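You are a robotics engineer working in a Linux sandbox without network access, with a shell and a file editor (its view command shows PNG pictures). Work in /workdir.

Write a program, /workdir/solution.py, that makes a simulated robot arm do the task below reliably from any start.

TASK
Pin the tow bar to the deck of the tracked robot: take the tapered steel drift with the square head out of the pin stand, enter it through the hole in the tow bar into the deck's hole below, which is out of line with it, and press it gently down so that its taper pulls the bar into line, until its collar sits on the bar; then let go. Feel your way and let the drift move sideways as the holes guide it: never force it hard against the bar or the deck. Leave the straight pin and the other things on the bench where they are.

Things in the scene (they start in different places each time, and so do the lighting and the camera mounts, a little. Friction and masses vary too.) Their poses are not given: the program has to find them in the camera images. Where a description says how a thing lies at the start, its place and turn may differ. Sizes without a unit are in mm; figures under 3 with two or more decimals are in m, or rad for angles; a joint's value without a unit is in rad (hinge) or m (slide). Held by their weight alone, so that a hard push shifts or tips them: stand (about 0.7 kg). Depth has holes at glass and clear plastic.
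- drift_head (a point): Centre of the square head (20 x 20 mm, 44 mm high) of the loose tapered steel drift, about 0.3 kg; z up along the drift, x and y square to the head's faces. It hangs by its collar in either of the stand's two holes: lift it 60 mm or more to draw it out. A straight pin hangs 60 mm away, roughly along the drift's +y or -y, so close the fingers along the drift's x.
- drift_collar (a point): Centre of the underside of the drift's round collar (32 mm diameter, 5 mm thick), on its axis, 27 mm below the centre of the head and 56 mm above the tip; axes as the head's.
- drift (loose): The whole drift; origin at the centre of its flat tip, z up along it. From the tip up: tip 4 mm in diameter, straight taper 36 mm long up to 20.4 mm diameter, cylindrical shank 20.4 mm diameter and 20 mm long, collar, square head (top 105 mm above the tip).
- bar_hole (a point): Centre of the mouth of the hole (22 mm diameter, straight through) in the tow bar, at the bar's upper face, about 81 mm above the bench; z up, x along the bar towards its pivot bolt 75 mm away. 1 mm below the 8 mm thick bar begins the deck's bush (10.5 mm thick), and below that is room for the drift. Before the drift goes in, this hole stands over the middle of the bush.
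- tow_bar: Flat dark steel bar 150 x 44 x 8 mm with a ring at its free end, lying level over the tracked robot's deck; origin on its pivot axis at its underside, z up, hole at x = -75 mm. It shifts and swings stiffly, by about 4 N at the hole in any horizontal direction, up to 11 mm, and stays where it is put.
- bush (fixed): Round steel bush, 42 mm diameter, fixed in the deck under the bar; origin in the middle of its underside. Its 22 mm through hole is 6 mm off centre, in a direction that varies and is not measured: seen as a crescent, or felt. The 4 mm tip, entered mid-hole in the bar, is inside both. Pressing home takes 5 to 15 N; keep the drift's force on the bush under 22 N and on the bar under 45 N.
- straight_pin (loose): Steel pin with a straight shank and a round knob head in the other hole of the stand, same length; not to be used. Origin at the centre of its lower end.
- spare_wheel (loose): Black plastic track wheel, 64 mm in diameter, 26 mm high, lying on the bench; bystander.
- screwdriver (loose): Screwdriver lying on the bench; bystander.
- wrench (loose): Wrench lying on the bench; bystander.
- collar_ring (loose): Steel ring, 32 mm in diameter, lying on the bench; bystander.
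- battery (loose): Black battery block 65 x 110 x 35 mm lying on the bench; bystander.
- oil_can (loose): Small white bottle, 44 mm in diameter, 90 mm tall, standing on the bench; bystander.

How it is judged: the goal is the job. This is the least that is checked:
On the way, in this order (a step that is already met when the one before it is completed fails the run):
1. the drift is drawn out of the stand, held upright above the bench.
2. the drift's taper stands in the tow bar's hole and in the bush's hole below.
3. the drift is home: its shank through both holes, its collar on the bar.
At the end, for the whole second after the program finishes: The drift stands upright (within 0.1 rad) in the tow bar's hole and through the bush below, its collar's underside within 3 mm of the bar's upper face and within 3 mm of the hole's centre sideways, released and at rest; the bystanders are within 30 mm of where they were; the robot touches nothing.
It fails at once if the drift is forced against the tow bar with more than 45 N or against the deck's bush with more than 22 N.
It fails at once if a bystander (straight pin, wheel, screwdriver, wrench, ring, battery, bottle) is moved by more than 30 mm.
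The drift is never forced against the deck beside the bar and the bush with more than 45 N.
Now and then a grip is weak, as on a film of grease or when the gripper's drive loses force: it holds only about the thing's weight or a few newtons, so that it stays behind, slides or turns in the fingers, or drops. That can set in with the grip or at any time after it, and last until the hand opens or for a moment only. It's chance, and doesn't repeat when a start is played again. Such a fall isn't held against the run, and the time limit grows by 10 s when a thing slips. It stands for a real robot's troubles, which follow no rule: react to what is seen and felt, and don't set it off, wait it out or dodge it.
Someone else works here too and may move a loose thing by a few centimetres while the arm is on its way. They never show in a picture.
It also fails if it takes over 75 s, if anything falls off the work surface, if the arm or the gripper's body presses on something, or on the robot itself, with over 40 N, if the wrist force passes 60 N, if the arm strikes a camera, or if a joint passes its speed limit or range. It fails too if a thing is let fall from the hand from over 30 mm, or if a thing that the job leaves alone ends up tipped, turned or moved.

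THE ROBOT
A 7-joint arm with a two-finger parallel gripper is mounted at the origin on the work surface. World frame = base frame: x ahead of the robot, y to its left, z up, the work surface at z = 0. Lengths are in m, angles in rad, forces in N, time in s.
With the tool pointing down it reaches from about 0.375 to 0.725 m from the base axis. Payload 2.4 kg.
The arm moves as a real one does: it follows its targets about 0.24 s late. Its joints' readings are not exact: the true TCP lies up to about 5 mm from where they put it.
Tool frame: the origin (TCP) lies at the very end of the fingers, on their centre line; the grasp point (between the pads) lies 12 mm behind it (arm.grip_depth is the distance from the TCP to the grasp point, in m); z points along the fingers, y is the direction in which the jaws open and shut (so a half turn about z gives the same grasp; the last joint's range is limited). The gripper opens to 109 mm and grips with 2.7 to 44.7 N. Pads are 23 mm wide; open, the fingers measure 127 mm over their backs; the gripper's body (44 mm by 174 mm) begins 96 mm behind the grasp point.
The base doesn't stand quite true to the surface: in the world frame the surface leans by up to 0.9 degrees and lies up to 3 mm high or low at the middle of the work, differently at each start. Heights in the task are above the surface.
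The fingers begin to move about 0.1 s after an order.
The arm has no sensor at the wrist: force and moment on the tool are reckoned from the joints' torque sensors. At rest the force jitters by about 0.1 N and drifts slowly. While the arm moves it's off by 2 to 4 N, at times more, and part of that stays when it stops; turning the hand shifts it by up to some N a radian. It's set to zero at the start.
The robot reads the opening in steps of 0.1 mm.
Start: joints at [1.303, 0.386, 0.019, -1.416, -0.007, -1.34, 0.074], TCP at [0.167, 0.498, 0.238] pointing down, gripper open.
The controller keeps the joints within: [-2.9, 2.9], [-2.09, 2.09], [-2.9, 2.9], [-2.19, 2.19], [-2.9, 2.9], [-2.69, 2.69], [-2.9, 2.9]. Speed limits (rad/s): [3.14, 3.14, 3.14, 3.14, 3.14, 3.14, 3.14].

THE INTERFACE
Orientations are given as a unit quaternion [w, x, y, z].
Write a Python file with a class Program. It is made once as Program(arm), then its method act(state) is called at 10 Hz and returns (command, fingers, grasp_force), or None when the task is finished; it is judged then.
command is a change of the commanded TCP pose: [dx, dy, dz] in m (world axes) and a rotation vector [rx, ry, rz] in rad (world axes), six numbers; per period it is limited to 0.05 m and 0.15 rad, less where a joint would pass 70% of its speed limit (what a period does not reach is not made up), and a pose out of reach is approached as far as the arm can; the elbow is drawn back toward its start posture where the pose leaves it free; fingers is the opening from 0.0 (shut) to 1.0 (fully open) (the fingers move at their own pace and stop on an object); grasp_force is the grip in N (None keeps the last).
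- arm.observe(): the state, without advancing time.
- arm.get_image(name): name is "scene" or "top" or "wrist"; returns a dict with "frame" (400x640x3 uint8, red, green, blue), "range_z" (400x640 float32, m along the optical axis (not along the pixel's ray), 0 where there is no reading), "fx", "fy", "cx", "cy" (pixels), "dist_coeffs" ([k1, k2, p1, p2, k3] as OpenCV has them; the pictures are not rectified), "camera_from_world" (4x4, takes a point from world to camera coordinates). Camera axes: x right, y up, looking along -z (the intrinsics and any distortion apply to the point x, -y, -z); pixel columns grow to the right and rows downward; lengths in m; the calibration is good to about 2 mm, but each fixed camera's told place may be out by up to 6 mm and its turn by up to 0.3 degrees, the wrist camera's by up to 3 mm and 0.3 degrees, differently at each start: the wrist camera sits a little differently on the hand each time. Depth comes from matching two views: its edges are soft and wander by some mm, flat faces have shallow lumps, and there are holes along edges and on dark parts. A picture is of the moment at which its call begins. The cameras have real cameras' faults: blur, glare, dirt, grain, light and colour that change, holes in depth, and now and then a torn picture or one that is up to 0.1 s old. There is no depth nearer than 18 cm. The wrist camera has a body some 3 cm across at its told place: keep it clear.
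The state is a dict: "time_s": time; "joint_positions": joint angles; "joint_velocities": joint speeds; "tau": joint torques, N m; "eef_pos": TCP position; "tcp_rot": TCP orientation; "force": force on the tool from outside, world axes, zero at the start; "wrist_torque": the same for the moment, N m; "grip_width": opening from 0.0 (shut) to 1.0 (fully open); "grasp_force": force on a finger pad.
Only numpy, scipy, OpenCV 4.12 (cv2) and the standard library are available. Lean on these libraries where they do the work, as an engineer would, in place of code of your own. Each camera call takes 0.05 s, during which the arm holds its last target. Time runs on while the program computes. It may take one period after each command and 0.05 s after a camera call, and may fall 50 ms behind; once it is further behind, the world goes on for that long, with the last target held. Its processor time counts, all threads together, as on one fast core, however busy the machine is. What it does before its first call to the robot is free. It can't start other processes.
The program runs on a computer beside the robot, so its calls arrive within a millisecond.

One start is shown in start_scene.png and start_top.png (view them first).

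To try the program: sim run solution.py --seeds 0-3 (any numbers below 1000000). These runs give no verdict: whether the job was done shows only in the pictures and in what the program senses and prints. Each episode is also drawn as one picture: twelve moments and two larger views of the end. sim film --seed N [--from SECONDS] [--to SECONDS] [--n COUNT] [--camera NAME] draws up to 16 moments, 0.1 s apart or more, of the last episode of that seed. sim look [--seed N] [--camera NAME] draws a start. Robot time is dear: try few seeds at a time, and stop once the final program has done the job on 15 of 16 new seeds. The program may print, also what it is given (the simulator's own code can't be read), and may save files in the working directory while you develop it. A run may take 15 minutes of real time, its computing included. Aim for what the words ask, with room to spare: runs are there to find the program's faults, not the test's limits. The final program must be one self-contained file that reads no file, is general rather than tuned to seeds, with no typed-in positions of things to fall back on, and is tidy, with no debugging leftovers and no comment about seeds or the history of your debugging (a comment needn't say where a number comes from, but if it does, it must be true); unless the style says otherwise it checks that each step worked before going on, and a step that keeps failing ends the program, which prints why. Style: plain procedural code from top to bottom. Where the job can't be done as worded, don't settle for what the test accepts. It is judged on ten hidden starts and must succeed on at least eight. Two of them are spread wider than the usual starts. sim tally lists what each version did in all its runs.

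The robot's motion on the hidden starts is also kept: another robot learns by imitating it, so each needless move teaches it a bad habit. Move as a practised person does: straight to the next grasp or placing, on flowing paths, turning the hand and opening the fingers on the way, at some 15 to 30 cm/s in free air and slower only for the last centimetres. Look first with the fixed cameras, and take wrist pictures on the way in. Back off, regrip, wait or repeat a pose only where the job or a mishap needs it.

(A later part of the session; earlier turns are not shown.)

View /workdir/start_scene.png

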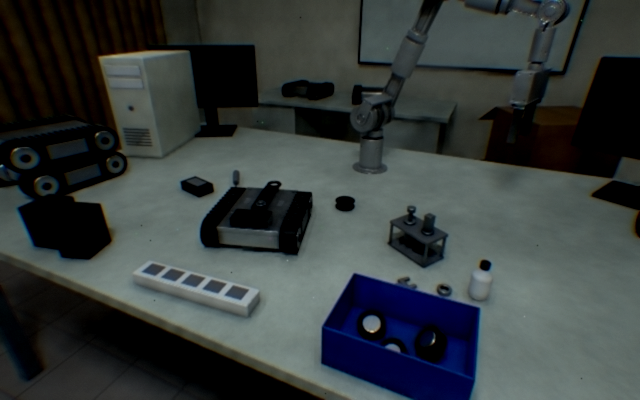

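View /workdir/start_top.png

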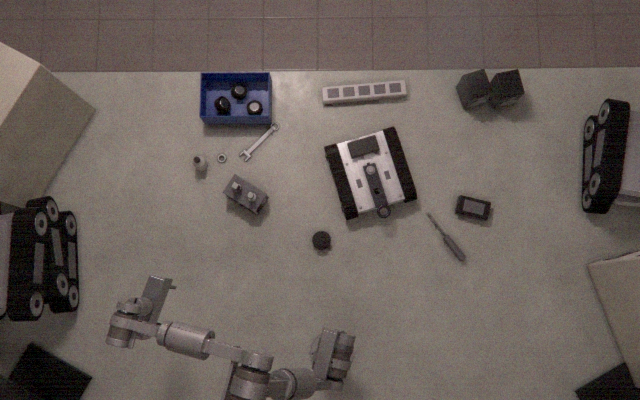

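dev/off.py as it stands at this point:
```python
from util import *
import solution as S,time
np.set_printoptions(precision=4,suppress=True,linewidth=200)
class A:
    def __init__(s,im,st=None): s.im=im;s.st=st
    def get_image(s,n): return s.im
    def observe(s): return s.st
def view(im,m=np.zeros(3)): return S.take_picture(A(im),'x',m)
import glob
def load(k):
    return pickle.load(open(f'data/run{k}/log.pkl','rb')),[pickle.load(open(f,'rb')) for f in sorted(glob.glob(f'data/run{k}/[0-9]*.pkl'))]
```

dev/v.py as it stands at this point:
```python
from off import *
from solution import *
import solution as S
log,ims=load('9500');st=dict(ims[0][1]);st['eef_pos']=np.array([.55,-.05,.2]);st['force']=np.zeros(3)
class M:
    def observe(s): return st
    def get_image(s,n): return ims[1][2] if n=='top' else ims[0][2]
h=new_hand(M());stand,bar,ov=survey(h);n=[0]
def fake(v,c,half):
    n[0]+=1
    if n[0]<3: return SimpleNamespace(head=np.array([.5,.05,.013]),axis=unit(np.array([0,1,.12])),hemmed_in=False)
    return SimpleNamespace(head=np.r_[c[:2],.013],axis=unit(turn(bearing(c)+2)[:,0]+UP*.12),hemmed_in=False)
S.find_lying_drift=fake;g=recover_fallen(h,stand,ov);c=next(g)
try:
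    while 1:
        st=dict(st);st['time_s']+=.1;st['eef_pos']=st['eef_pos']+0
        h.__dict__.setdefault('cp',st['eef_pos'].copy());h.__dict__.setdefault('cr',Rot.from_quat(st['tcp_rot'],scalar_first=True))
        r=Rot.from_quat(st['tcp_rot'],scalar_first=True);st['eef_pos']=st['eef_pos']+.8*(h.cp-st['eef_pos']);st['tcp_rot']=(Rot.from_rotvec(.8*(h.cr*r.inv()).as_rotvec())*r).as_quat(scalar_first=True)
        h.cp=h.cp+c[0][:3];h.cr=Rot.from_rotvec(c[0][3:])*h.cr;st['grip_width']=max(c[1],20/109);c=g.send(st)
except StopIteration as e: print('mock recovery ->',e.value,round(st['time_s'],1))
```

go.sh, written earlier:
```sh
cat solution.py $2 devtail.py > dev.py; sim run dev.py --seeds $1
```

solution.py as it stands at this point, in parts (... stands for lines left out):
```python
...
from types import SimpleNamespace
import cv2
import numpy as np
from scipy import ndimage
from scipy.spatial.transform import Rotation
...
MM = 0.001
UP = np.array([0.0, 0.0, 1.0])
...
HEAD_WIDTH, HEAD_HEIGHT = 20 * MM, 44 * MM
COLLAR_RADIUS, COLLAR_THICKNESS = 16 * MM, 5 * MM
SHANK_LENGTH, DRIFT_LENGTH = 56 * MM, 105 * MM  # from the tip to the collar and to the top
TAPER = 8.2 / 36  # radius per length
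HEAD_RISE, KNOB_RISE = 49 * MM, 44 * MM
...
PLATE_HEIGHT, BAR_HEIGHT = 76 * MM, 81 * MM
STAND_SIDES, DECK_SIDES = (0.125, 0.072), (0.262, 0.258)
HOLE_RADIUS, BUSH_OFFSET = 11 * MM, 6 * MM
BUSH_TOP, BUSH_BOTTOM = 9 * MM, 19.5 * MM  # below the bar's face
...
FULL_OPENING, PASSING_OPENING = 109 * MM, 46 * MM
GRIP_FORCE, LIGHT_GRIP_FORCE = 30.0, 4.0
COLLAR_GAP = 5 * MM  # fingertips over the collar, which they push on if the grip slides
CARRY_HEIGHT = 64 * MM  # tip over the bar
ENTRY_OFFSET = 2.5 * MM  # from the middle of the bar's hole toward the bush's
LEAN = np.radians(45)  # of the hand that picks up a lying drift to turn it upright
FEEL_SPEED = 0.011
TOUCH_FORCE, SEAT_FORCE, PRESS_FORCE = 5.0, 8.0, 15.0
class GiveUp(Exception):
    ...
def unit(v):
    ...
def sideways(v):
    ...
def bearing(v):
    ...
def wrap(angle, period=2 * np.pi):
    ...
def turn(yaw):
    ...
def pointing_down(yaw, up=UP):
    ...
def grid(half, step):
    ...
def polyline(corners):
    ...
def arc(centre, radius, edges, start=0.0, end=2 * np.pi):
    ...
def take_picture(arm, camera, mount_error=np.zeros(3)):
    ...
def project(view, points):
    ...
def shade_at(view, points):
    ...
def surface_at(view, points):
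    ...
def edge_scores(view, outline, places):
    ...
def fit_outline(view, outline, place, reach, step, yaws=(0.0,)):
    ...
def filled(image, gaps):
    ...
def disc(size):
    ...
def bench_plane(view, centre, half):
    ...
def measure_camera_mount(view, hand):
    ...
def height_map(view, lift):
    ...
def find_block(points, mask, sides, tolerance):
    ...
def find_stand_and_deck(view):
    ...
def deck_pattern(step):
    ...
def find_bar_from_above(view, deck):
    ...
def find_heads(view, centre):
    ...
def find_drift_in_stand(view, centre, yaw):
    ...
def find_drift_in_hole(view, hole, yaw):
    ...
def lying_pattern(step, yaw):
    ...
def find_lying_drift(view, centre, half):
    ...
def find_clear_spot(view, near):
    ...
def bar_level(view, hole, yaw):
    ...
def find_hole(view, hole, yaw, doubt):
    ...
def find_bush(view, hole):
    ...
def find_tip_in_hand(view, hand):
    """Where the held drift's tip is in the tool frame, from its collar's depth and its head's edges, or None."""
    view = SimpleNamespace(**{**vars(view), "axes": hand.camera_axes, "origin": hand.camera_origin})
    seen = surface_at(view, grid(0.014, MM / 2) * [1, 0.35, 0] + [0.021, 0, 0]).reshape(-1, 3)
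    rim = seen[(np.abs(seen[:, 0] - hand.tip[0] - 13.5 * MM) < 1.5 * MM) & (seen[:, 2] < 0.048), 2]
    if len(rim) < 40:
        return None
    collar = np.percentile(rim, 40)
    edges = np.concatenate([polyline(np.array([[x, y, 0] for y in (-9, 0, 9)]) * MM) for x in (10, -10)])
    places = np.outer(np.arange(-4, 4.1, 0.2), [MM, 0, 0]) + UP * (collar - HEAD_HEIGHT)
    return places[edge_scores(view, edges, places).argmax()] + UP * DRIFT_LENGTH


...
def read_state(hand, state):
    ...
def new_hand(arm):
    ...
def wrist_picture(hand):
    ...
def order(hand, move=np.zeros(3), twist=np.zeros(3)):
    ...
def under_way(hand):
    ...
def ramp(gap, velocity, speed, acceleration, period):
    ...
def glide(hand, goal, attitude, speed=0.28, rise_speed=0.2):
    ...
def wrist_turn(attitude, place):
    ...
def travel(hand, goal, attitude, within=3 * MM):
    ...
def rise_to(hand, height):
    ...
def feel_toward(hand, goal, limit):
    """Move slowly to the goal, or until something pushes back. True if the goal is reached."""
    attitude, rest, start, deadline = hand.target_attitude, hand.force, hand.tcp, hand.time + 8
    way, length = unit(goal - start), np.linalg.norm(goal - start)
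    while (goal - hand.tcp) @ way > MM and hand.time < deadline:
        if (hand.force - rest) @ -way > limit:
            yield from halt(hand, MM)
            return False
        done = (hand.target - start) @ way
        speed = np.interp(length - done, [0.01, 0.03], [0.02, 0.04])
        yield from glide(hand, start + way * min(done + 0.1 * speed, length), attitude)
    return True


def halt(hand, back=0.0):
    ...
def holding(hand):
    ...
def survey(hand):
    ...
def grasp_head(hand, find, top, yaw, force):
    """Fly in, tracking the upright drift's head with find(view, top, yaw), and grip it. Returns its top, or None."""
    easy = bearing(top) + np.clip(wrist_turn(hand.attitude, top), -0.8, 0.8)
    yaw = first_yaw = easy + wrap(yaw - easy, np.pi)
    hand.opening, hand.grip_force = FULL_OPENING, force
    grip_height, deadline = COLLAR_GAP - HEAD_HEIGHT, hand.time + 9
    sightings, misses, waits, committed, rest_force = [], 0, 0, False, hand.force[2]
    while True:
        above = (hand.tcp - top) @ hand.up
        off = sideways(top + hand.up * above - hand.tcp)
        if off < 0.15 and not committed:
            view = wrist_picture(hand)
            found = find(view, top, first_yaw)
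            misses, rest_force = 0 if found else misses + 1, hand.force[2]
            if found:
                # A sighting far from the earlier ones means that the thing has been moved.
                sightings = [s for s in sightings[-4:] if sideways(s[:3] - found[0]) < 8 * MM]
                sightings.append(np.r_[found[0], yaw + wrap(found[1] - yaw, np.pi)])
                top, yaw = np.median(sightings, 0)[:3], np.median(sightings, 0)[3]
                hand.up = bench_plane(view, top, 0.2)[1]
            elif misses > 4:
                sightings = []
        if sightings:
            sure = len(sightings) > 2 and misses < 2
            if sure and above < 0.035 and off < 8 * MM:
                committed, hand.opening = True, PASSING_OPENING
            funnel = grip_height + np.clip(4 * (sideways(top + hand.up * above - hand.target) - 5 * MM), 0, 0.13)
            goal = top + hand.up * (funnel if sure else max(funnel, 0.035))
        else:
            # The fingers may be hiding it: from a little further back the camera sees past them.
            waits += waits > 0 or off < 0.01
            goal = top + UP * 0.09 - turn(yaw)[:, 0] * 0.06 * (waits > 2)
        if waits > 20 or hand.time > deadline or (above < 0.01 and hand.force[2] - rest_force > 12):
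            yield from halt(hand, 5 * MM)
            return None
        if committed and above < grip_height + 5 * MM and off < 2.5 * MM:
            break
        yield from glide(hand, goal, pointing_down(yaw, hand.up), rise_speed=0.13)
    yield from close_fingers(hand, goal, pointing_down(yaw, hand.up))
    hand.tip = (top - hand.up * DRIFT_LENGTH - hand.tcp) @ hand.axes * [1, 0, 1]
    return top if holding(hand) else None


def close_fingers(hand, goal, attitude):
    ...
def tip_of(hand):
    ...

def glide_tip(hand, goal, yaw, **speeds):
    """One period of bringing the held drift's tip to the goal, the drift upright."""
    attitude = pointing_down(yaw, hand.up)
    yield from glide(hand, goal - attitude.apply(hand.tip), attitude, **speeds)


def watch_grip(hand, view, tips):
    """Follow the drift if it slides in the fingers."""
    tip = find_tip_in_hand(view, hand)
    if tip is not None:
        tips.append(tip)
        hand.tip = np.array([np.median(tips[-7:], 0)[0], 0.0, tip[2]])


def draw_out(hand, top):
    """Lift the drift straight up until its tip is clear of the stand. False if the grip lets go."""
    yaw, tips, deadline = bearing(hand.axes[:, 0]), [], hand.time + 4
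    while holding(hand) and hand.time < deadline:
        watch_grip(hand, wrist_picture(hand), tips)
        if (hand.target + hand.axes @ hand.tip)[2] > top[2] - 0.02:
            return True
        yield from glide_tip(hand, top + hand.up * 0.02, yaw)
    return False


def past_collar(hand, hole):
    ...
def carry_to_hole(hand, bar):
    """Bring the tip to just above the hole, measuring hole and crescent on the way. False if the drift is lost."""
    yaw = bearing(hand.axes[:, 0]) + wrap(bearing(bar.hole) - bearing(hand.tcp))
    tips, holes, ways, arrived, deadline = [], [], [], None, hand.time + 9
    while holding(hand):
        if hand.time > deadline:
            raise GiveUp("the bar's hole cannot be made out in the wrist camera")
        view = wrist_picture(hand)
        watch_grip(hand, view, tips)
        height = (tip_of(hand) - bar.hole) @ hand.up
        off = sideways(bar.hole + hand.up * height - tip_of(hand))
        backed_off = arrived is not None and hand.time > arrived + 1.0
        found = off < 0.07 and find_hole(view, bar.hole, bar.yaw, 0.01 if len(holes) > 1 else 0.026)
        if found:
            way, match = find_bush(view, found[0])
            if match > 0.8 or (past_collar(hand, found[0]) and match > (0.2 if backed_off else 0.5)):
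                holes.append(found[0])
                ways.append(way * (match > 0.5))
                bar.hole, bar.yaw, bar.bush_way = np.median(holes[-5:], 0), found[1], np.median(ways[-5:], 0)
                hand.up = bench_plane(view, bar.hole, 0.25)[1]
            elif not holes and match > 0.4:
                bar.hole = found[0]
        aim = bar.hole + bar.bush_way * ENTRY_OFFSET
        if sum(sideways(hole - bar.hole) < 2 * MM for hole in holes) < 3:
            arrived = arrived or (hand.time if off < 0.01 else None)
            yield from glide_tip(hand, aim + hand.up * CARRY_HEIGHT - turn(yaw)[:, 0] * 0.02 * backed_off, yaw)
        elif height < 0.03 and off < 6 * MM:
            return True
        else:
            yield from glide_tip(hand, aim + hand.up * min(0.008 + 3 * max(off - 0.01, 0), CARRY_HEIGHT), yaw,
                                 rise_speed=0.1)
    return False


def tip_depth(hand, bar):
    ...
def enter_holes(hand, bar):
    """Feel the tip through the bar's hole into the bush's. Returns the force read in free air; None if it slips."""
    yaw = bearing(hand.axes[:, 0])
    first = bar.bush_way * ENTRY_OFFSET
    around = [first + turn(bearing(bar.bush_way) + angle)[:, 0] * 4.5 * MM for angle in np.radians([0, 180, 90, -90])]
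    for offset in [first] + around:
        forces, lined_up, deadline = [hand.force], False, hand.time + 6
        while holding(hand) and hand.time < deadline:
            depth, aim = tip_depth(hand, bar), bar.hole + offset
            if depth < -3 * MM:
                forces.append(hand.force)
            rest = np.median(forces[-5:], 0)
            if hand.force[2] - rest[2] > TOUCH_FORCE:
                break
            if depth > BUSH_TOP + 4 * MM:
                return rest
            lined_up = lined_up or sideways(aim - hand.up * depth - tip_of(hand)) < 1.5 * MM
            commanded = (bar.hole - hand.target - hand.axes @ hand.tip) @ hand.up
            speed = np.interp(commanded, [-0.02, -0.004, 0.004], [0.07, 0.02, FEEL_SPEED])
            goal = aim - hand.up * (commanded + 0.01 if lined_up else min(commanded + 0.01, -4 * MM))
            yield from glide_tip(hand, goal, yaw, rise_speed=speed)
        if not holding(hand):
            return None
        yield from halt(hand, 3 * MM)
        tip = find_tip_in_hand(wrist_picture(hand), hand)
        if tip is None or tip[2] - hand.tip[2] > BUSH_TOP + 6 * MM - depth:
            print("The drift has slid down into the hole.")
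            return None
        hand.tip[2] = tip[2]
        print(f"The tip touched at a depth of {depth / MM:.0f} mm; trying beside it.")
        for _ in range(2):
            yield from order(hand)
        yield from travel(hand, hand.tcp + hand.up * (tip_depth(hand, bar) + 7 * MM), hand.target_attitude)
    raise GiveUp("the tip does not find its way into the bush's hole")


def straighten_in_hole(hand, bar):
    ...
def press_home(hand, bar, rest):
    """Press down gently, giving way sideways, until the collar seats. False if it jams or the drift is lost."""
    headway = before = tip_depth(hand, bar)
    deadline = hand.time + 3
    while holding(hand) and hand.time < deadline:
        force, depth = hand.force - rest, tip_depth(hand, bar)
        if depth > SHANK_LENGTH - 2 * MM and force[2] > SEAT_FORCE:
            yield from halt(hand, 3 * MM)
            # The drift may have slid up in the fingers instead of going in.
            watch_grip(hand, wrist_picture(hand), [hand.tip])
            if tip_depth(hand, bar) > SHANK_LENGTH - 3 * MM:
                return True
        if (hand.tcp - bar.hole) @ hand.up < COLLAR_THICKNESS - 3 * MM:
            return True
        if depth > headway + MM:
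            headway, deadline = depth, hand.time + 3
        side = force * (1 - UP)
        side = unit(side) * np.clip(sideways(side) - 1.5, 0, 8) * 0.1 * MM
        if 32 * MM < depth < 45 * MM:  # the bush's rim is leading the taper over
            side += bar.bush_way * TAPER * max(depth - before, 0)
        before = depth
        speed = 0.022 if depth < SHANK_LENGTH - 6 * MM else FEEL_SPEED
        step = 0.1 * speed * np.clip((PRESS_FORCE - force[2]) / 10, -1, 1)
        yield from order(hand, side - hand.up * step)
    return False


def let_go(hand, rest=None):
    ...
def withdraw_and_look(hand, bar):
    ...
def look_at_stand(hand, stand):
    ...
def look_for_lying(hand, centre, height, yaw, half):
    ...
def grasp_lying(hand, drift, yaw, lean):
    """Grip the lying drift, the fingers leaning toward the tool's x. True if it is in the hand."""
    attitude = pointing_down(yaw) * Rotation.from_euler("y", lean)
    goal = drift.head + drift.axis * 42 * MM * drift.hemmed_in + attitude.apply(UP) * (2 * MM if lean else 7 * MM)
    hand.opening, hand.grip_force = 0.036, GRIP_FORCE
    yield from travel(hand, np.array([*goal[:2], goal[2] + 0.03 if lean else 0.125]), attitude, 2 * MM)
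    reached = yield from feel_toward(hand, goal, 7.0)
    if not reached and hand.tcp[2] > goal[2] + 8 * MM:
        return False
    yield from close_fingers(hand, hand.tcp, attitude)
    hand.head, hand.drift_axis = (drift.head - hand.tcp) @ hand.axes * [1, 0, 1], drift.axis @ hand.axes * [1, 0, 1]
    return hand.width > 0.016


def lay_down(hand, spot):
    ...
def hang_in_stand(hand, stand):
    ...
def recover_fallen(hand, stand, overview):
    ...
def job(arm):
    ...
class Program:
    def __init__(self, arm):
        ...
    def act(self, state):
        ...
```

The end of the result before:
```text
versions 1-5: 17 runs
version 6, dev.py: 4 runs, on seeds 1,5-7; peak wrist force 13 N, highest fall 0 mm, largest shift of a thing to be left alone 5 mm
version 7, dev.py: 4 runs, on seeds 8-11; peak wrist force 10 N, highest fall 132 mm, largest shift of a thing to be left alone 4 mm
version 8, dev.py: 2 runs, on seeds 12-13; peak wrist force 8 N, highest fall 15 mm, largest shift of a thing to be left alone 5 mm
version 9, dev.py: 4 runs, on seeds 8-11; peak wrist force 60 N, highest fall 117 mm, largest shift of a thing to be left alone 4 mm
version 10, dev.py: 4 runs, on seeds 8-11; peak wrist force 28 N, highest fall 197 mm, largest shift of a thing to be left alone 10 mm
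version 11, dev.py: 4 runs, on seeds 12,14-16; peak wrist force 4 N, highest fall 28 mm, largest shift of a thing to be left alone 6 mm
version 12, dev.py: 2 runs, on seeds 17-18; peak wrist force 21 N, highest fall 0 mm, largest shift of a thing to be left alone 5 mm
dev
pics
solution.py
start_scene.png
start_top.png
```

```bash
cd /workdir; mv dev/* .; rmdir dev; cat > inj_log.py <<'E'

_f=find_tip_in_hand
def find_tip_in_hand(v,h):
    r=_f(v,h);print('tip',round(h.time,2),r);return r
_e=enter_holes
def enter_holes(h,b):
    print('enter',h.time,b.hole,b.bush_way,h.tip);return (yield from _e(h,b))
E
bash go.sh 108 inj_log.py | tee out.txt; k=$(grep -o "saved run ...." out.txt | cut -c11-); cat > v.py <<E
from off import *
log,ims=load('$k')
for st,c in log:
  if 6<st['time_s']<9.5: print(round(st['time_s'],2),st['eef_pos'],st['force'].round(1),round(st['grip_width']*109,1), None if c is None else (c[0][:3]*1000).round(1))
r=[]
for n,st,im in [x for x in ims if x[1]['grip_width']<.25][-8:]:
    s=np.s_[170:340,240:360];r.append(np.vstack([bright(im['frame'][s]),col(np.where(im['range_z']>0,im['range_z'],np.nan)[s],.175,.26)]))
cv2.imwrite('pics/v.png',cv2.resize(np.hstack(r),None,fx=2,fy=2))
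E
python3 v.py
```

View /workdir/pics/v.png

```text
seed 108: ran (13.4 s)
  peaks (forces smoothed over 0.04 s; joint_speed as a share of its limit): {'wrist_N': 10.64, 'joint_speed': 0.35}
  printed:
    tip 3.6 [-0.004  0.     0.065]
    tip 3.75 None
    tip 3.9 None
    tip 4.05 None
    tip 4.2 None
    tip 4.2 None
    tip 4.4 None
    tip 4.55 None
    tip 4.7 None
    tip 4.85 None
    tip 5.0 None
    tip 5.15 None
    tip 5.3 None
    tip 5.45 None
    tip 5.6 None
    tip 5.75 None
    tip 5.9 None
    tip 6.05 None
    tip 6.2 None
    tip 6.35 None
    tip 6.5 None
    tip 6.65 None
    enter 6.65 [ 0.5029 -0.1158  0.081 ] [0.9848 0.     0.    ] [-0.004  0.     0.065]
    tip 10.8 None
    The drift is home.
    saved run 482e t 12.05
seed 108 drawn, picture: /workdir/pics/film_67_108.png
1 run
6.05 [ 0.5037 -0.1117  0.2105] [ 1.9 -0.9 -4.2] 19.9 [  0.7   1.  -15. ]
6.2 [ 0.5071 -0.1135  0.2091] [ 1.6 -1.2 -4.9] 19.9 [ -0.3  -0.2 -15. ]
6.35 [ 0.5098 -0.113   0.202 ] [ 1.5 -1.8 -4.1] 19.9 [ -0.6  -0.2 -15. ]
6.5 [ 0.5099 -0.1108  0.1885] [ 2.8 -2.2 -3.3] 19.9 [ -0.3  -0.7 -10.6]
6.65 [ 0.5087 -0.1119  0.1738] [ 1.3 -0.4 -3.6] 19.9 [-0.  -0.2 -3.9]
6.8 [ 0.5083 -0.1133  0.1614] [ 2.3 -1.1 -2.6] 19.9 [ 0.   0.1 -2. ]
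6.9 [ 0.508  -0.114   0.1557] [ 2.6 -1.6 -2.6] 19.9 [ 0.   0.1 -1.8]
7.0 [ 0.5079 -0.1143  0.1516] [ 2.4 -2.1 -3.1] 19.9 [ 0.   0.2 -1.6]
7.1 [ 0.5079 -0.1144  0.1487] [ 2.  -2.7 -2.6] 19.9 [ 0.   0.1 -1.4]
7.2 [ 0.5079 -0.1143  0.1465] [ 1.5 -1.7 -2.8] 19.9 [ 0.   0.1 -1.2]
7.3 [ 0.5079 -0.1142  0.1447] [ 2.6 -1.8 -2. ] 19.9 [ 0.   0.1 -1.1]
7.4 [ 0.5077 -0.1141  0.1431] [ 2.2 -1.6 -2.4] 19.9 [ 0.1  0.1 -1.1]
7.5 [ 0.5076 -0.1141  0.1418] [ 1.  -1.9 -3.3] 19.9 [ 0.1  0.1 -1.1]
7.6 [ 0.5075 -0.1142  0.1406] [ 1.3 -1.5 -3.1] 19.9 [ 0.1  0.1 -1.1]
7.7 [ 0.5074 -0.1146  0.1394] [ 0.2 -2.1 -3. ] 19.9 [ 0.1  0.2 -1.1]
7.8 [ 0.5074 -0.1156  0.1383] [ 0.5 -1.7 -2.7] 19.9 [ 0.1  0.4 -1.1]
7.9 [ 0.5074 -0.1156  0.1372] [ 0.1 -2.3 -3.6] 19.9 [ 0.1  0.4 -1.1]
8.0 [ 0.5072 -0.1152  0.1361] [-0.9 -2.3 -3.7] 19.9 [ 0.2  0.2 -1.1]
8.1 [ 0.5072 -0.115   0.135 ] [-1.1 -3.  -2.8] 19.9 [ 0.2  0.2 -1.1]
8.2 [ 0.5069 -0.1145  0.1339] [-1.8 -3.5 -2.1] 19.9 [ 0.2  0.1 -1.1]
8.3 [ 0.507  -0.1143  0.1328] [-2.9 -4.1 -2.2] 19.9 [-0.4 -0.2 -2.2]
8.4 [ 0.5075 -0.1146  0.1319] [-3.2 -4.6 -2.3] 19.9 [-0.4 -0.2 -2.2]
8.5 [ 0.5078 -0.1145  0.1305] [-3.  -4.8 -1.8] 19.9 [-0.4 -0.3 -2.2]
8.6 [ 0.5078 -0.1146  0.1287] [-2.9 -4.7 -0.8] 19.9 [-0.4 -0.3 -2.2]
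8.7 [ 0.5075 -0.1149  0.1267] [-3.5 -4.8 -1.2] 19.9 [-0.4 -0.3 -2.2]
8.8 [ 0.5071 -0.1152  0.1246] [-4.  -5.7 -1.1] 19.9 [-0.5 -0.4 -2.2]
8.9 [ 0.5067 -0.1155  0.1224] [-3.2 -5.2 -0.2] 19.9 [-0.4 -0.3 -2.2]
9.0 [ 0.5063 -0.1158  0.1202] [-2.8 -4.3 -1.1] 19.9 [-0.4 -0.2 -2.2]
9.1 [ 0.5059 -0.1161  0.118 ] [-3.2 -4.3 -1.7] 19.9 [-0.4 -0.2 -2.2]
9.2 [ 0.5055 -0.1164  0.1158] [-2.8 -4.6 -1. ] 19.9 [-0.4 -0.2 -2.2]
9.3 [ 0.5051 -0.1167  0.1136] [-3.2 -4.3 -1.6] 19.9 [ 0.1 -0.2 -2.2]
9.4 [ 0.5047 -0.117   0.1114] [-3.4 -4.2 -2.3] 19.9 [ 0.1 -0.2 -2.2]
```

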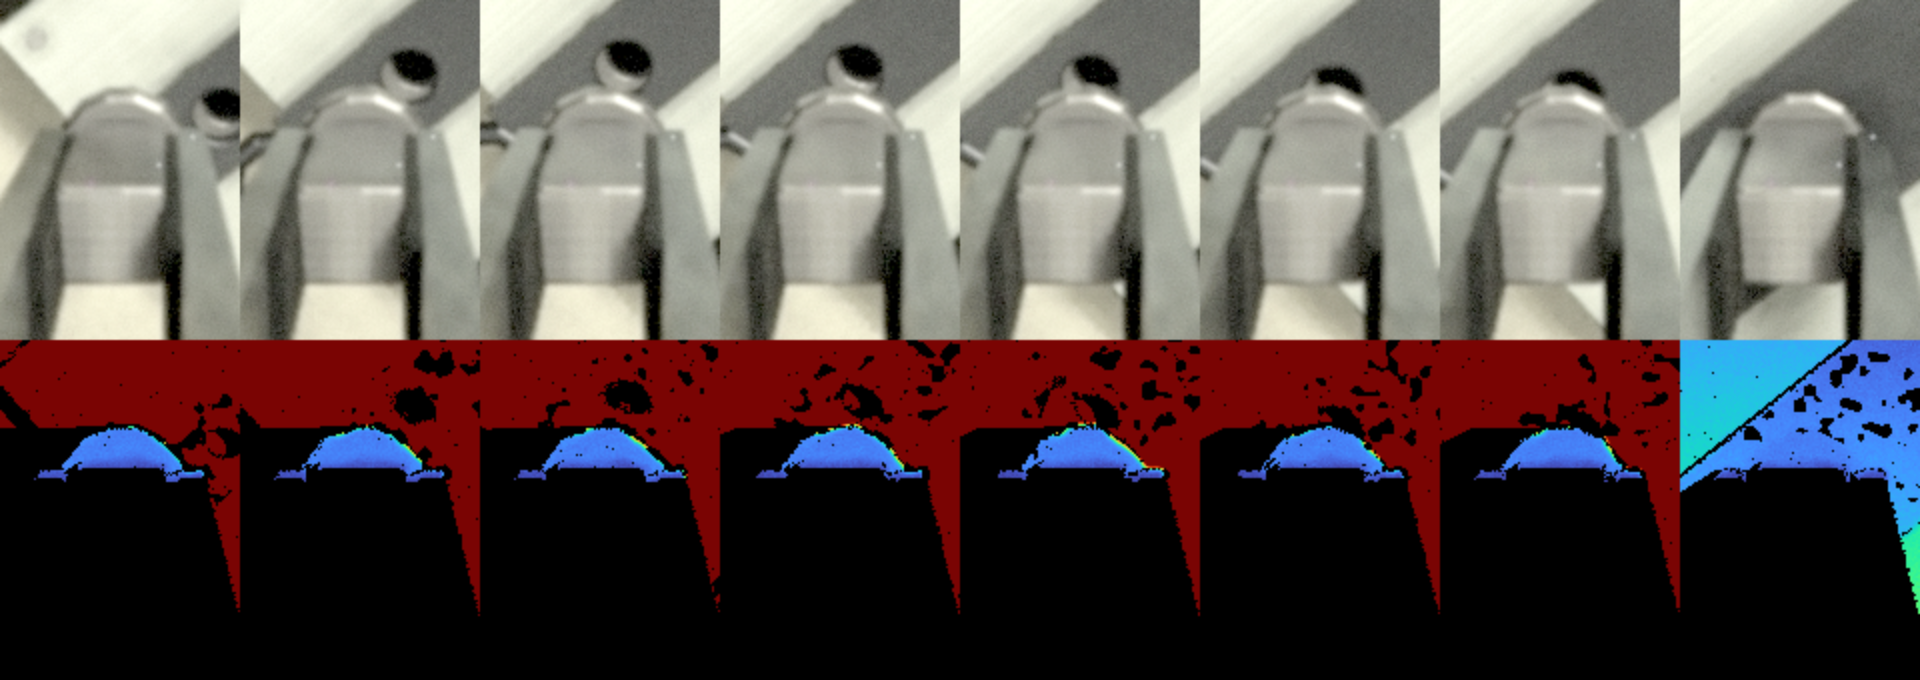

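```bash
cd /workdir; python3 - <<'E'
s=open('solution.py').read()
def rep(a,b,n=1):
    global s
    assert s.count(a)==n,(a,s.count(a));s=s.replace(a,b)
def between(a,b,new):
    global s
    i=s.index(a);j=s.index(b,i);s=s[:i]+new+s[j:]
rep("(np.abs(seen[:, 0] - hand.tip[0] - 13.5 * MM) < 1.5 * MM)","(seen[:, 0] > 13 * MM) & (seen[:, 0] < 17.5 * MM)")
rep("np.arange(-4, 4.1, 0.2)","np.arange(-3, 5.1, 0.2)")
between("def watch_grip","def draw_out",'''def watch_grip(hand, view):
    """Follow the drift if it slides in the fingers. One stray reading must not shift the aim sideways."""
    tip = find_tip_in_hand(view, hand)
    if tip is not None:
        hand.tip_offsets.append(tip[0])
        hand.tip = np.array([np.median(hand.tip_offsets[-15:]), 0.0, tip[2]])


''')
rep("* [1, 0, 1]\n    return top if","* [1, 0, 1]\n    hand.tip_offsets = [hand.tip[0]] * 3\n    return top if")
rep("yaw, tips, deadline = bearing(hand.axes[:, 0]), [], hand.time + 4","yaw, deadline = bearing(hand.axes[:, 0]), hand.time + 4")
rep("wrist_picture(hand), tips)","wrist_picture(hand))");rep("wrist_picture(hand), [hand.tip])","wrist_picture(hand))")
rep("tips, holes, ways, arrived, deadline = [], [], [], None","holes, ways, arrived, deadline = [], [], None");rep("watch_grip(hand, view, tips)","watch_grip(hand, view)")
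between("        tip = find_tip_in_hand(wrist_picture(hand), hand)\n",'        print(f"The tip touched','''        held_at = hand.tip[2]
        watch_grip(hand, wrist_picture(hand))
        if hand.tip[2] - held_at > 5 * MM and tip_depth(hand, bar) > BUSH_BOTTOM:
            print("The drift has slid down into the hole.")
            return None
''')
open('solution.py','w').write(s)
E
cat > v.py <<'E'
from off import *
from solution import *
for f in sorted(glob.glob('data/run*')):
    log,ims=load(f[8:])
    class M:
        def observe(s): return ims[0][1]
        def get_image(s,n): return ims[1][2] if n=='top' else ims[0][2]
    h=new_hand(M());survey(h);T=[];none=0
    for n,st,im in ims[2:]:
        if abs(st['grip_width']*109-20)<1 and st['time_s']<8:
            t=find_tip_in_hand(view(im),h)
            if t is None: none+=1
            else: T.append(t*1000)
    if len(T)>5:
        T=np.array(T);m=np.median(T,0);print(f[8:],len(T),'none',none,'x %.1f outliers %d'%(m[0],(abs(T[:,0]-m[0])>1.2).sum()),'z %.1f (%.1f..%.1f)'%(m[2],T[:,2].min(),T[:,2].max()))
E
OMP_NUM_THREADS=1 python3 v.py
```

```text
0807 10 none 0 x 1.3 outliers 5 z 64.9 (64.7..65.8)
1d64 11 none 0 x 0.0 outliers 1 z 65.4 (65.3..67.7)
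2c0e 21 none 0 x 1.0 outliers 3 z 64.5 (64.2..65.5)
2d51 28 none 0 x 3.0 outliers 5 z 64.9 (64.7..65.4)
35ae 23 none 0 x 2.2 outliers 0 z 64.3 (64.2..65.0)
3d49 19 none 0 x 1.2 outliers 0 z 64.3 (64.1..65.5)
482e 22 none 0 x 4.4 outliers 3 z 63.9 (62.9..64.7)
48d5 23 none 0 x 1.4 outliers 0 z 65.2 (65.0..65.9)
50c4 22 none 0 x 0.2 outliers 0 z 65.0 (64.7..66.9)
54d5 24 none 0 x 0.5 outliers 2 z 65.3 (65.2..66.1)
5a27 12 none 0 x 0.9 outliers 0 z 64.7 (64.6..65.6)
5ccf 12 none 0 x -0.7 outliers 2 z 65.5 (65.3..68.6)
5e46 28 none 0 x 1.5 outliers 5 z 65.6 (65.5..67.5)
67a2 25 none 0 x -0.8 outliers 1 z 65.8 (65.5..69.7)
68cd 24 none 0 x 4.7 outliers 8 z 64.1 (62.8..65.2)
697f 23 none 0 x 1.6 outliers 2 z 65.5 (65.4..66.0)
74a4 25 none 0 x 0.8 outliers 3 z 65.8 (65.6..67.0)
89fd 24 none 0 x 1.4 outliers 2 z 65.4 (65.3..66.0)
90e4 10 none 0 x 3.4 outliers 2 z 64.6 (64.4..64.7)
9500 13 none 0 x -0.4 outliers 2 z 65.4 (65.3..68.2)
9680 11 none 0 x 0.8 outliers 1 z 64.7 (64.6..65.8)
a44e 11 none 0 x -1.2 outliers 1 z 64.5 (64.2..67.5)
a618 23 none 0 x 0.6 outliers 2 z 65.9 (65.6..67.2)
a79d 25 none 0 x 3.2 outliers 1 z 64.8 (64.6..65.3)
a8c8 14 none 0 x 1.5 outliers 0 z 64.9 (64.8..65.7)
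ad5f 10 none 0 x -1.3 outliers 3 z 64.6 (64.3..68.6)
b2b8 25 none 0 x -0.8 outliers 1 z 65.8 (65.5..69.7)
bac3 25 none 0 x 2.0 outliers 5 z 65.7 (65.5..66.1)
bbf6 26 none 0 x 0.4 outliers 0 z 64.7 (64.5..65.6)
c339 13 none 0 x 0.4 outliers 2 z 64.9 (64.5..66.5)
cfb6 25 none 0 x 1.6 outliers 0 z 65.5 (65.4..66.2)
d385 26 none 0 x 0.4 outliers 0 z 64.8 (64.6..65.8)
d818 22 none 0 x 0.4 outliers 1 z 64.8 (64.5..67.4)
ea72 23 none 0 x 0.6 outliers 2 z 65.9 (65.6..67.2)
```

```bash
cd /workdir; sed -i 's/np.arange(-3, 5.1, 0.2)/np.arange(-3, 6.1, 0.2)/; s/(seen\[:, 0\] < 17.5 \* MM)/(seen[:, 0] < 19 * MM)/' solution.py; cat > v.py <<'E'
from off import *
from solution import *
for k in '482e 68cd 35ae 50c4 d818 3d49 48d5 bac3 5e46 2c0e 697f 90e4 0807'.split():
    log,ims=load(k)
    class M:
        def observe(s): return ims[0][1]
        def get_image(s,n): return ims[1][2] if n=='top' else ims[0][2]
    h=new_hand(M());_,bar,_=survey(h);T=[];H=[];W=[]
    for n,st,im in ims[2:]:
        if abs(st['grip_width']*109-20)<1 and st['eef_pos'][2]>.17:
            v=view(im,h.mount_error);t=find_tip_in_hand(v,h);T.append(t)
            if sideways(st['eef_pos']-bar.hole)<.03:
                f=find_hole(v,bar.hole,bar.yaw,.026);w,m=find_bush(v,f[0])
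                if m>.7:H.append(f[0]);W.append(w)
    tip=np.median(T,0);H=np.median(H,0);W=unit(np.median(W,0))
    st=[s for s,c in log if abs(s['grip_width']*109-20)<1][-4];R=Rot.from_quat(st['tcp_rot'],scalar_first=True).as_matrix()
    e=(st['eef_pos']+R@tip-H-W*.005)@R*1000
    print(k,'tip',(tip*1000).round(1),'z range',(np.ptp(np.array(T)[:,2])*1000).round(1),'seat residual (tool xy)',e[:2].round(1))
E
OMP_NUM_THREADS=1 python3 v.py
```

```text
482e tip [ 4.2  0.  64.3] z range 0.3 seat residual (tool xy) [0.8 0.8]
68cd tip [ 4.4  0.  64.7] z range 0.6 seat residual (tool xy) [ 0.9 -0.2]
35ae tip [ 2.   0.  64.4] z range 0.2 seat residual (tool xy) [3.2 1.6]
50c4 tip [ 0.2  0.  65. ] z range 0.4 seat residual (tool xy) [ 0.8 -0.8]
d818 tip [ 0.4  0.  64.7] z range 0.4 seat residual (tool xy) [0.6 1.8]
3d49 tip [ 1.   0.  64.2] z range 0.3 seat residual (tool xy) [0.1 1.6]
48d5 tip [ 1.4  0.  65.2] z range 0.4 seat residual (tool xy) [1.1 2.1]
bac3 tip [ 2.   0.  65.7] z range 0.4 seat residual (tool xy) [ 0.5 -0.5]
5e46 tip [ 1.6  0.  65.6] z range 0.2 seat residual (tool xy) [4.1 3.3]
2c0e tip [ 1.   0.  64.5] z range 0.4 seat residual (tool xy) [-1.1  1.1]
697f tip [ 1.6  0.  65.5] z range 0.3 seat residual (tool xy) [-0.6  0.5]
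90e4 tip [ 3.2  0.  64.9] z range 0.4 seat residual (tool xy) [0.4 0.9]
0807 tip [ 2.2  0.  64.8] z range 0.3 seat residual (tool xy) [-0.9 -0.2]
```

```bash
cd /workdir; bash go.sh 24,25 inj_drop.py | grep -v drawn; bash go.sh 108 inj_aim.py | grep -v drawn
```

```text
seed 24: ran (47.68 s, 0.63 s of it while the program computed)
  peaks (forces smoothed over 0.04 s; joint_speed as a share of its limit): {'wrist_N': 31.33, 'joint_speed': 0.43}
  printed:
    INJECT drop 5.3 [0.507  0.0424 0.2112]
    The drift is not home (fallen); trying again.
    The drift is home.
    saved run 1d4b t 46.2833
seed 25: ran (50.13 s, 0.53 s of it while the program computed)
  peaks (forces smoothed over 0.04 s; joint_speed as a share of its limit): {'wrist_N': 31.63, 'joint_speed': 0.42}
  printed:
    INJECT drop 5.7 [0.5427 0.0802 0.2116]
    The drift is not home (fallen); trying again.
    The drift is home.
    saved run 5c0d t 48.775
2 run
seed 108: ran (16.05 s)
  peaks (forces smoothed over 0.04 s; joint_speed as a share of its limit): {'wrist_N': 10.18, 'joint_speed': 0.35}
  printed:
    The tip touched at a depth of 9 mm; trying beside it.
    The drift is home.
    saved run 86f6 t 14.7
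1 run
```

```bash
cd /workdir; cat > v.py <<'E'
from off import *
for k in ('1d4b','5c0d'):
    log=pickle.load(open(f'data/run{k}/log.pkl','rb'));i=int(np.argmax([np.linalg.norm(s['force']) for s,c in log]))
    for st,c in log[i-12:i+6]: print(round(st['time_s'],2),st['eef_pos'],st['force'].round(1),round(st['grip_width']*109,1),(c[0][:3]*1000).round(1),round(Rot.from_quat(st['tcp_rot'],scalar_first=True).as_matrix()[2,2],2))
    print()
E
python3 v.py; sim tally | tail -2
```

```text
17.2 [0.5229 0.1481 0.0438] [ 4.1 -0.4 -3.6] 20.0 [-0.6  0.  -4. ] -1.0
17.3 [0.5225 0.1474 0.0402] [ 2.6  0.1 -3.2] 20.0 [ 0.4  0.2 -4. ] -1.0
17.4 [0.5222 0.147  0.0372] [ 2.4 -1.2 -3.1] 20.0 [ 0.4  0.2 -4. ] -1.0
17.5 [0.5218 0.1469 0.0336] [ 3.1 -0.9 -2.8] 20.0 [ 0.3  0.2 -4. ] -1.0
17.6 [0.5218 0.1469 0.0298] [ 2.2  0.5 -4. ] 20.0 [ 0.3  0.2 -4. ] -1.0
17.7 [0.5219 0.147  0.0258] [ 2.9  0.1 -3. ] 20.0 [ 0.3  0.2 -4. ] -1.0
17.8 [0.5221 0.1472 0.0218] [ 3.1  0.8 -3.4] 20.0 [ 0.2  0.1 -3.9] -1.0
17.9 [0.5224 0.1473 0.0178] [ 3.3 -0.7 -2.8] 20.0 [ 0.2  0.1 -3.5] -1.0
18.0 [0.5226 0.1475 0.0139] [ 2.7 -0.4 -2.4] 20.0 [ 0.2  0.1 -3.1] -1.0
18.1 [0.5229 0.1477 0.0101] [ 3.2  0.7 -3.1] 20.0 [ 0.1  0.1 -2.8] -1.0
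18.2 [0.5231 0.1478 0.0066] [ 3.   1.1 -3.2] 20.0 [ 0.1  0.  -2.5] -1.0
18.3 [0.5231 0.1477 0.006 ] [-0.4  1.7 17.7] 20.0 [-0.6 -0.3  8.9] -1.0
18.4 [0.5231 0.1477 0.0058] [-4.3  1.5 30.3] 20.0 [ 0.  -0.   0.8] -1.0
18.5 [0.5237 0.1477 0.0059] [-1.7  1.5 22.1] 20.0 [0. 0. 0.] -1.0
18.6 [0.5237 0.1477 0.006 ] [ 1.2  1.9 13. ] 20.0 [0. 0. 0.] -1.0
18.7 [0.5231 0.1474 0.005 ] [ 5.1 -0.1  0.7] 29.1 [ 0.  -0.3  7.5] -1.0
18.8 [0.5221 0.1472 0.0048] [ 5.3 -0.4 -0.7] 42.1 [ 0.3  0.1 15. ] -1.0
18.9 [0.5224 0.1471 0.0075] [ 5.  -0.7 -0.6] 45.5 [ 0.1  0.1 20. ] -1.0

18.27 [ 0.2633 -0.34    0.0509] [-1.2  1.5 -1.9] 19.9 [ 0.1 -0.  -0.2] -1.0
18.37 [ 0.2638 -0.3396  0.0444] [-1.   1.  -0.5] 19.9 [-0.1  0.3 -4. ] -1.0
18.47 [ 0.2644 -0.3392  0.0409] [-2.4  0.3 -0.8] 19.9 [-0.1 -0.2 -4. ] -1.0
18.57 [ 0.2648 -0.3388  0.0379] [-1.8 -0.1 -0.3] 19.9 [-0.2 -0.2 -4. ] -1.0
18.67 [ 0.2649 -0.3385  0.0344] [-0.5 -0.1 -0.8] 19.9 [-0.2 -0.2 -4. ] -1.0
18.77 [ 0.2649 -0.3385  0.0305] [-0.1 -0.2 -0.5] 19.9 [-0.2 -0.2 -4. ] -1.0
18.87 [ 0.2648 -0.3386  0.0266] [-0.6  0.1 -0.9] 19.9 [-0.1 -0.2 -4. ] -1.0
18.97 [ 0.2646 -0.3388  0.0226] [-0.8  0.8 -0.4] 19.9 [-0.1 -0.2 -3.9] -1.0
19.07 [ 0.2645 -0.339   0.0186] [-0.4  0.7  0.7] 19.9 [-0.1 -0.1 -3.5] -1.0
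19.17 [ 0.2643 -0.3392  0.0147] [-0.3  1.4  0.6] 19.9 [-0.  -0.1 -3.2] -1.0
19.27 [ 0.2642 -0.3394  0.0109] [-1.1  0.8  0.7] 19.9 [-0.  -0.1 -2.8] -1.0
19.37 [ 0.2642 -0.3395  0.0081] [-0.9  3.8 18. ] 19.9 [0.3 0.4 8.4] -1.0
19.47 [ 0.2646 -0.3399  0.0078] [-2.9  8.  37.3] 19.9 [ 0.4 -0.4  0.7] -1.0
19.57 [ 0.265  -0.3405  0.0079] [-2.3  5.9 28.2] 19.9 [0. 0. 0.] -1.0
19.67 [ 0.2651 -0.3406  0.008 ] [-1.1  2.7 16.4] 19.9 [0. 0. 0.] -1.0
19.77 [ 0.265  -0.3395  0.0075] [-1.1  1.9  0.5] 28.9 [0.3 0.4 7.5] -1.0
19.87 [ 0.2639 -0.3392  0.0077] [-1.1  2.9  0.8] 42.1 [ 0.2 -0.2 15. ] -1.0
19.97 [ 0.2631 -0.3382  0.0102] [-1.7  1.7 -1.2] 45.5 [ 0.4 -0.4 19.6] -1.0

version 20, dev.py: 1 runs, on seeds 108; peak wrist force 10 N, highest fall 0 mm, largest shift of a thing to be left alone 3 mm
The program as it stands hasn't run.
```

```bash
cd /workdir; sed -i 's/np.interp(length - done, \[0.01, 0.03\], \[0.02, 0.04\])/np.interp(length - done, [0.028, 0.04], [0.015, 0.04])/' solution.py; grep -n "length - done" solution.py; awk 'length>120' solution.py; sim run solution.py --seeds 200-215 | grep -v "drawn\|printed"; sim tally | tail -1; python3 - <<'E'
import cv2,glob,numpy as np
o=[]
for s in range(200,216):
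    im=cv2.imread(sorted(glob.glob(f'pics/film_*_{s}.png'))[-1]);c=im[675+120:675+400,130:430].copy();t=cv2.resize(im[675+100:675+270,600+120:600+440],(300,160));c=np.vstack([c,t]);cv2.putText(c,str(s),(5,20),0,.7,(0,255,255),2);o.append(c)
o+=[o[0]*0]*2
cv2.imwrite('pics/v.png',np.vstack([np.hstack(o[i:i+6]) for i in(0,6,12)]))
E
```

View /workdir/pics/v.png

```text
498:        speed = np.interp(length - done, [0.028, 0.04], [0.015, 0.04])
seed 200: ran (14.65 s)
  peaks (forces smoothed over 0.04 s; joint_speed as a share of its limit): {'wrist_N': 9.28, 'joint_speed': 0.34}
    The drift is home.
seed 201: ran (13.0 s)
  peaks (forces smoothed over 0.04 s; joint_speed as a share of its limit): {'wrist_N': 9.46, 'joint_speed': 0.35}
    The drift is home.
seed 202: ran (13.45 s)
  peaks (forces smoothed over 0.04 s; joint_speed as a share of its limit): {'wrist_N': 8.17, 'joint_speed': 0.42}
    The drift is home.
seed 203: ran (13.15 s)
  peaks (forces smoothed over 0.04 s; joint_speed as a share of its limit): {'wrist_N': 10.46, 'joint_speed': 0.39}
    The drift is home.
seed 204: ran (14.0 s)
  peaks (forces smoothed over 0.04 s; joint_speed as a share of its limit): {'wrist_N': 8.6, 'joint_speed': 0.19}
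    The drift is home.
seed 205: ran (14.0 s)
  peaks (forces smoothed over 0.04 s; joint_speed as a share of its limit): {'wrist_N': 11.35, 'joint_speed': 0.35}
    The drift is home.
seed 206: ran (13.6 s)
  peaks (forces smoothed over 0.04 s; joint_speed as a share of its limit): {'wrist_N': 10.07, 'joint_speed': 0.22}
    The drift is home.
seed 207: ran (13.45 s)
  peaks (forces smoothed over 0.04 s; joint_speed as a share of its limit): {'wrist_N': 7.77, 'joint_speed': 0.46}
    The drift is home.
seed 208: ran (13.25 s)
  peaks (forces smoothed over 0.04 s; joint_speed as a share of its limit): {'wrist_N': 8.83, 'joint_speed': 0.39}
    The drift is home.
seed 209: ran (13.95 s)
  peaks (forces smoothed over 0.04 s; joint_speed as a share of its limit): {'wrist_N': 8.27, 'joint_speed': 0.2}
    The drift is home.
seed 210: ran (13.45 s)
  peaks (forces smoothed over 0.04 s; joint_speed as a share of its limit): {'wrist_N': 9.88, 'joint_speed': 0.45}
    The drift is home.
seed 211: ran (13.6 s)
  peaks (forces smoothed over 0.04 s; joint_speed as a share of its limit): {'wrist_N': 7.37, 'joint_speed': 0.18}
    The drift is home.
seed 212: ran (13.4 s)
  peaks (forces smoothed over 0.04 s; joint_speed as a share of its limit): {'wrist_N': 7.11, 'joint_speed': 0.45}
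    The drift is home.
seed 213: ran (13.65 s)
  peaks (forces smoothed over 0.04 s; joint_speed as a share of its limit): {'wrist_N': 10.38, 'joint_speed': 0.35}
    The drift is home.
seed 214: ran (12.95 s)
  peaks (forces smoothed over 0.04 s; joint_speed as a share of its limit): {'wrist_N': 10.27, 'joint_speed': 0.23}
    The drift is home.
seed 215: ran (13.6 s)
  peaks (forces smoothed over 0.04 s; joint_speed as a share of its limit): {'wrist_N': 11.5, 'joint_speed': 0.18}
    The drift is home.
16 run
version 21, solution.py as it stands: 16 runs, on seeds 200-215; peak wrist force 12 N, highest fall 0 mm, largest shift of a thing to be left alone 6 mm
```

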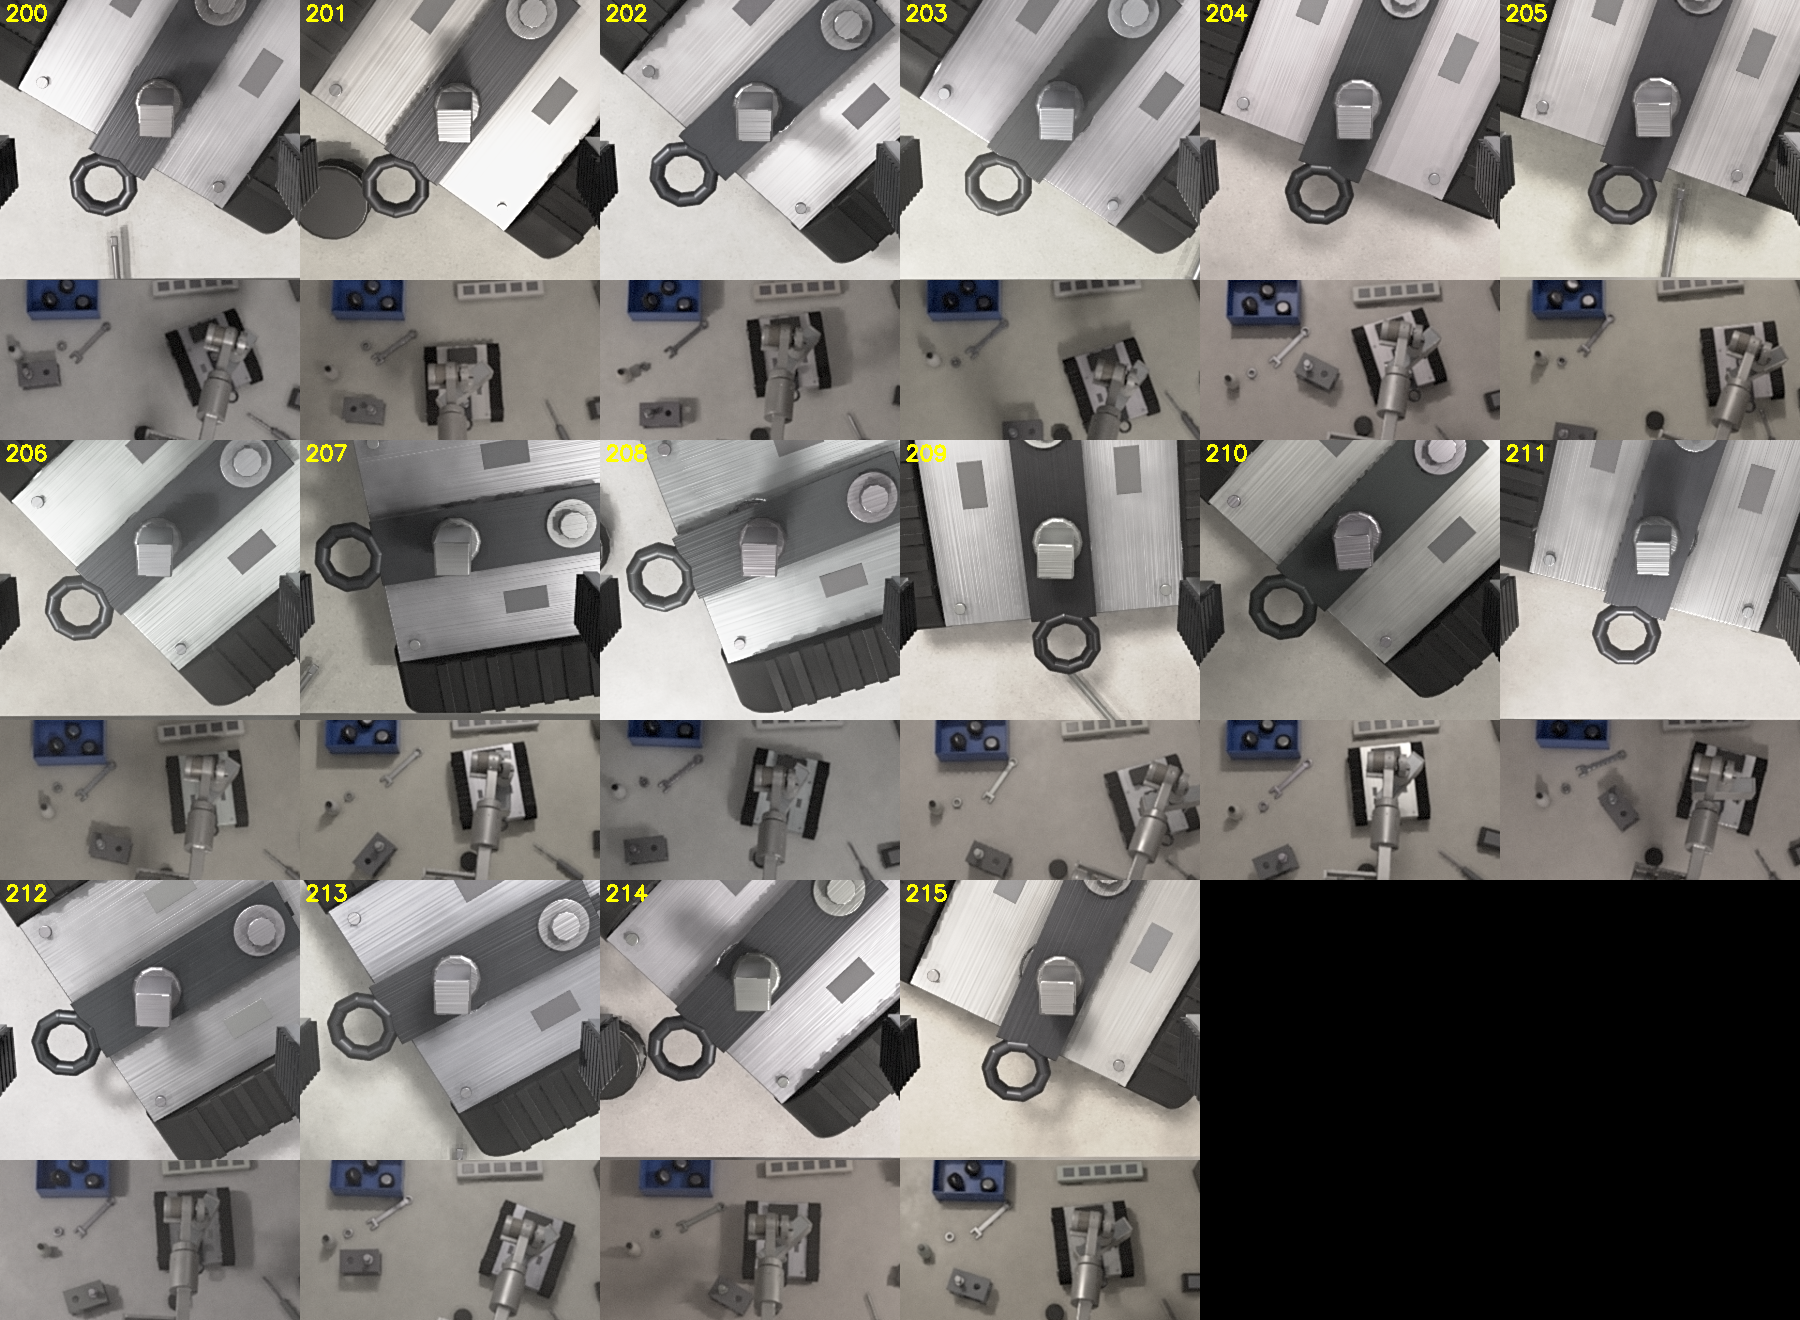

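```bash
cd /workdir; mkdir -p dev; mv cap.py ex1.py util.py v.py off.py kin*.py inj_*.py devtail.py dev.py go.sh out*.txt data dev/; rm -rf __pycache__; ls; sim tally | tail -1
```

```text
dev
pics
solution.py
start_scene.png
start_top.png
version 21, solution.py as it stands: 16 runs, on seeds 200-215; peak wrist force 12 N, highest fall 0 mm, largest shift of a thing to be left alone 6 mm
```

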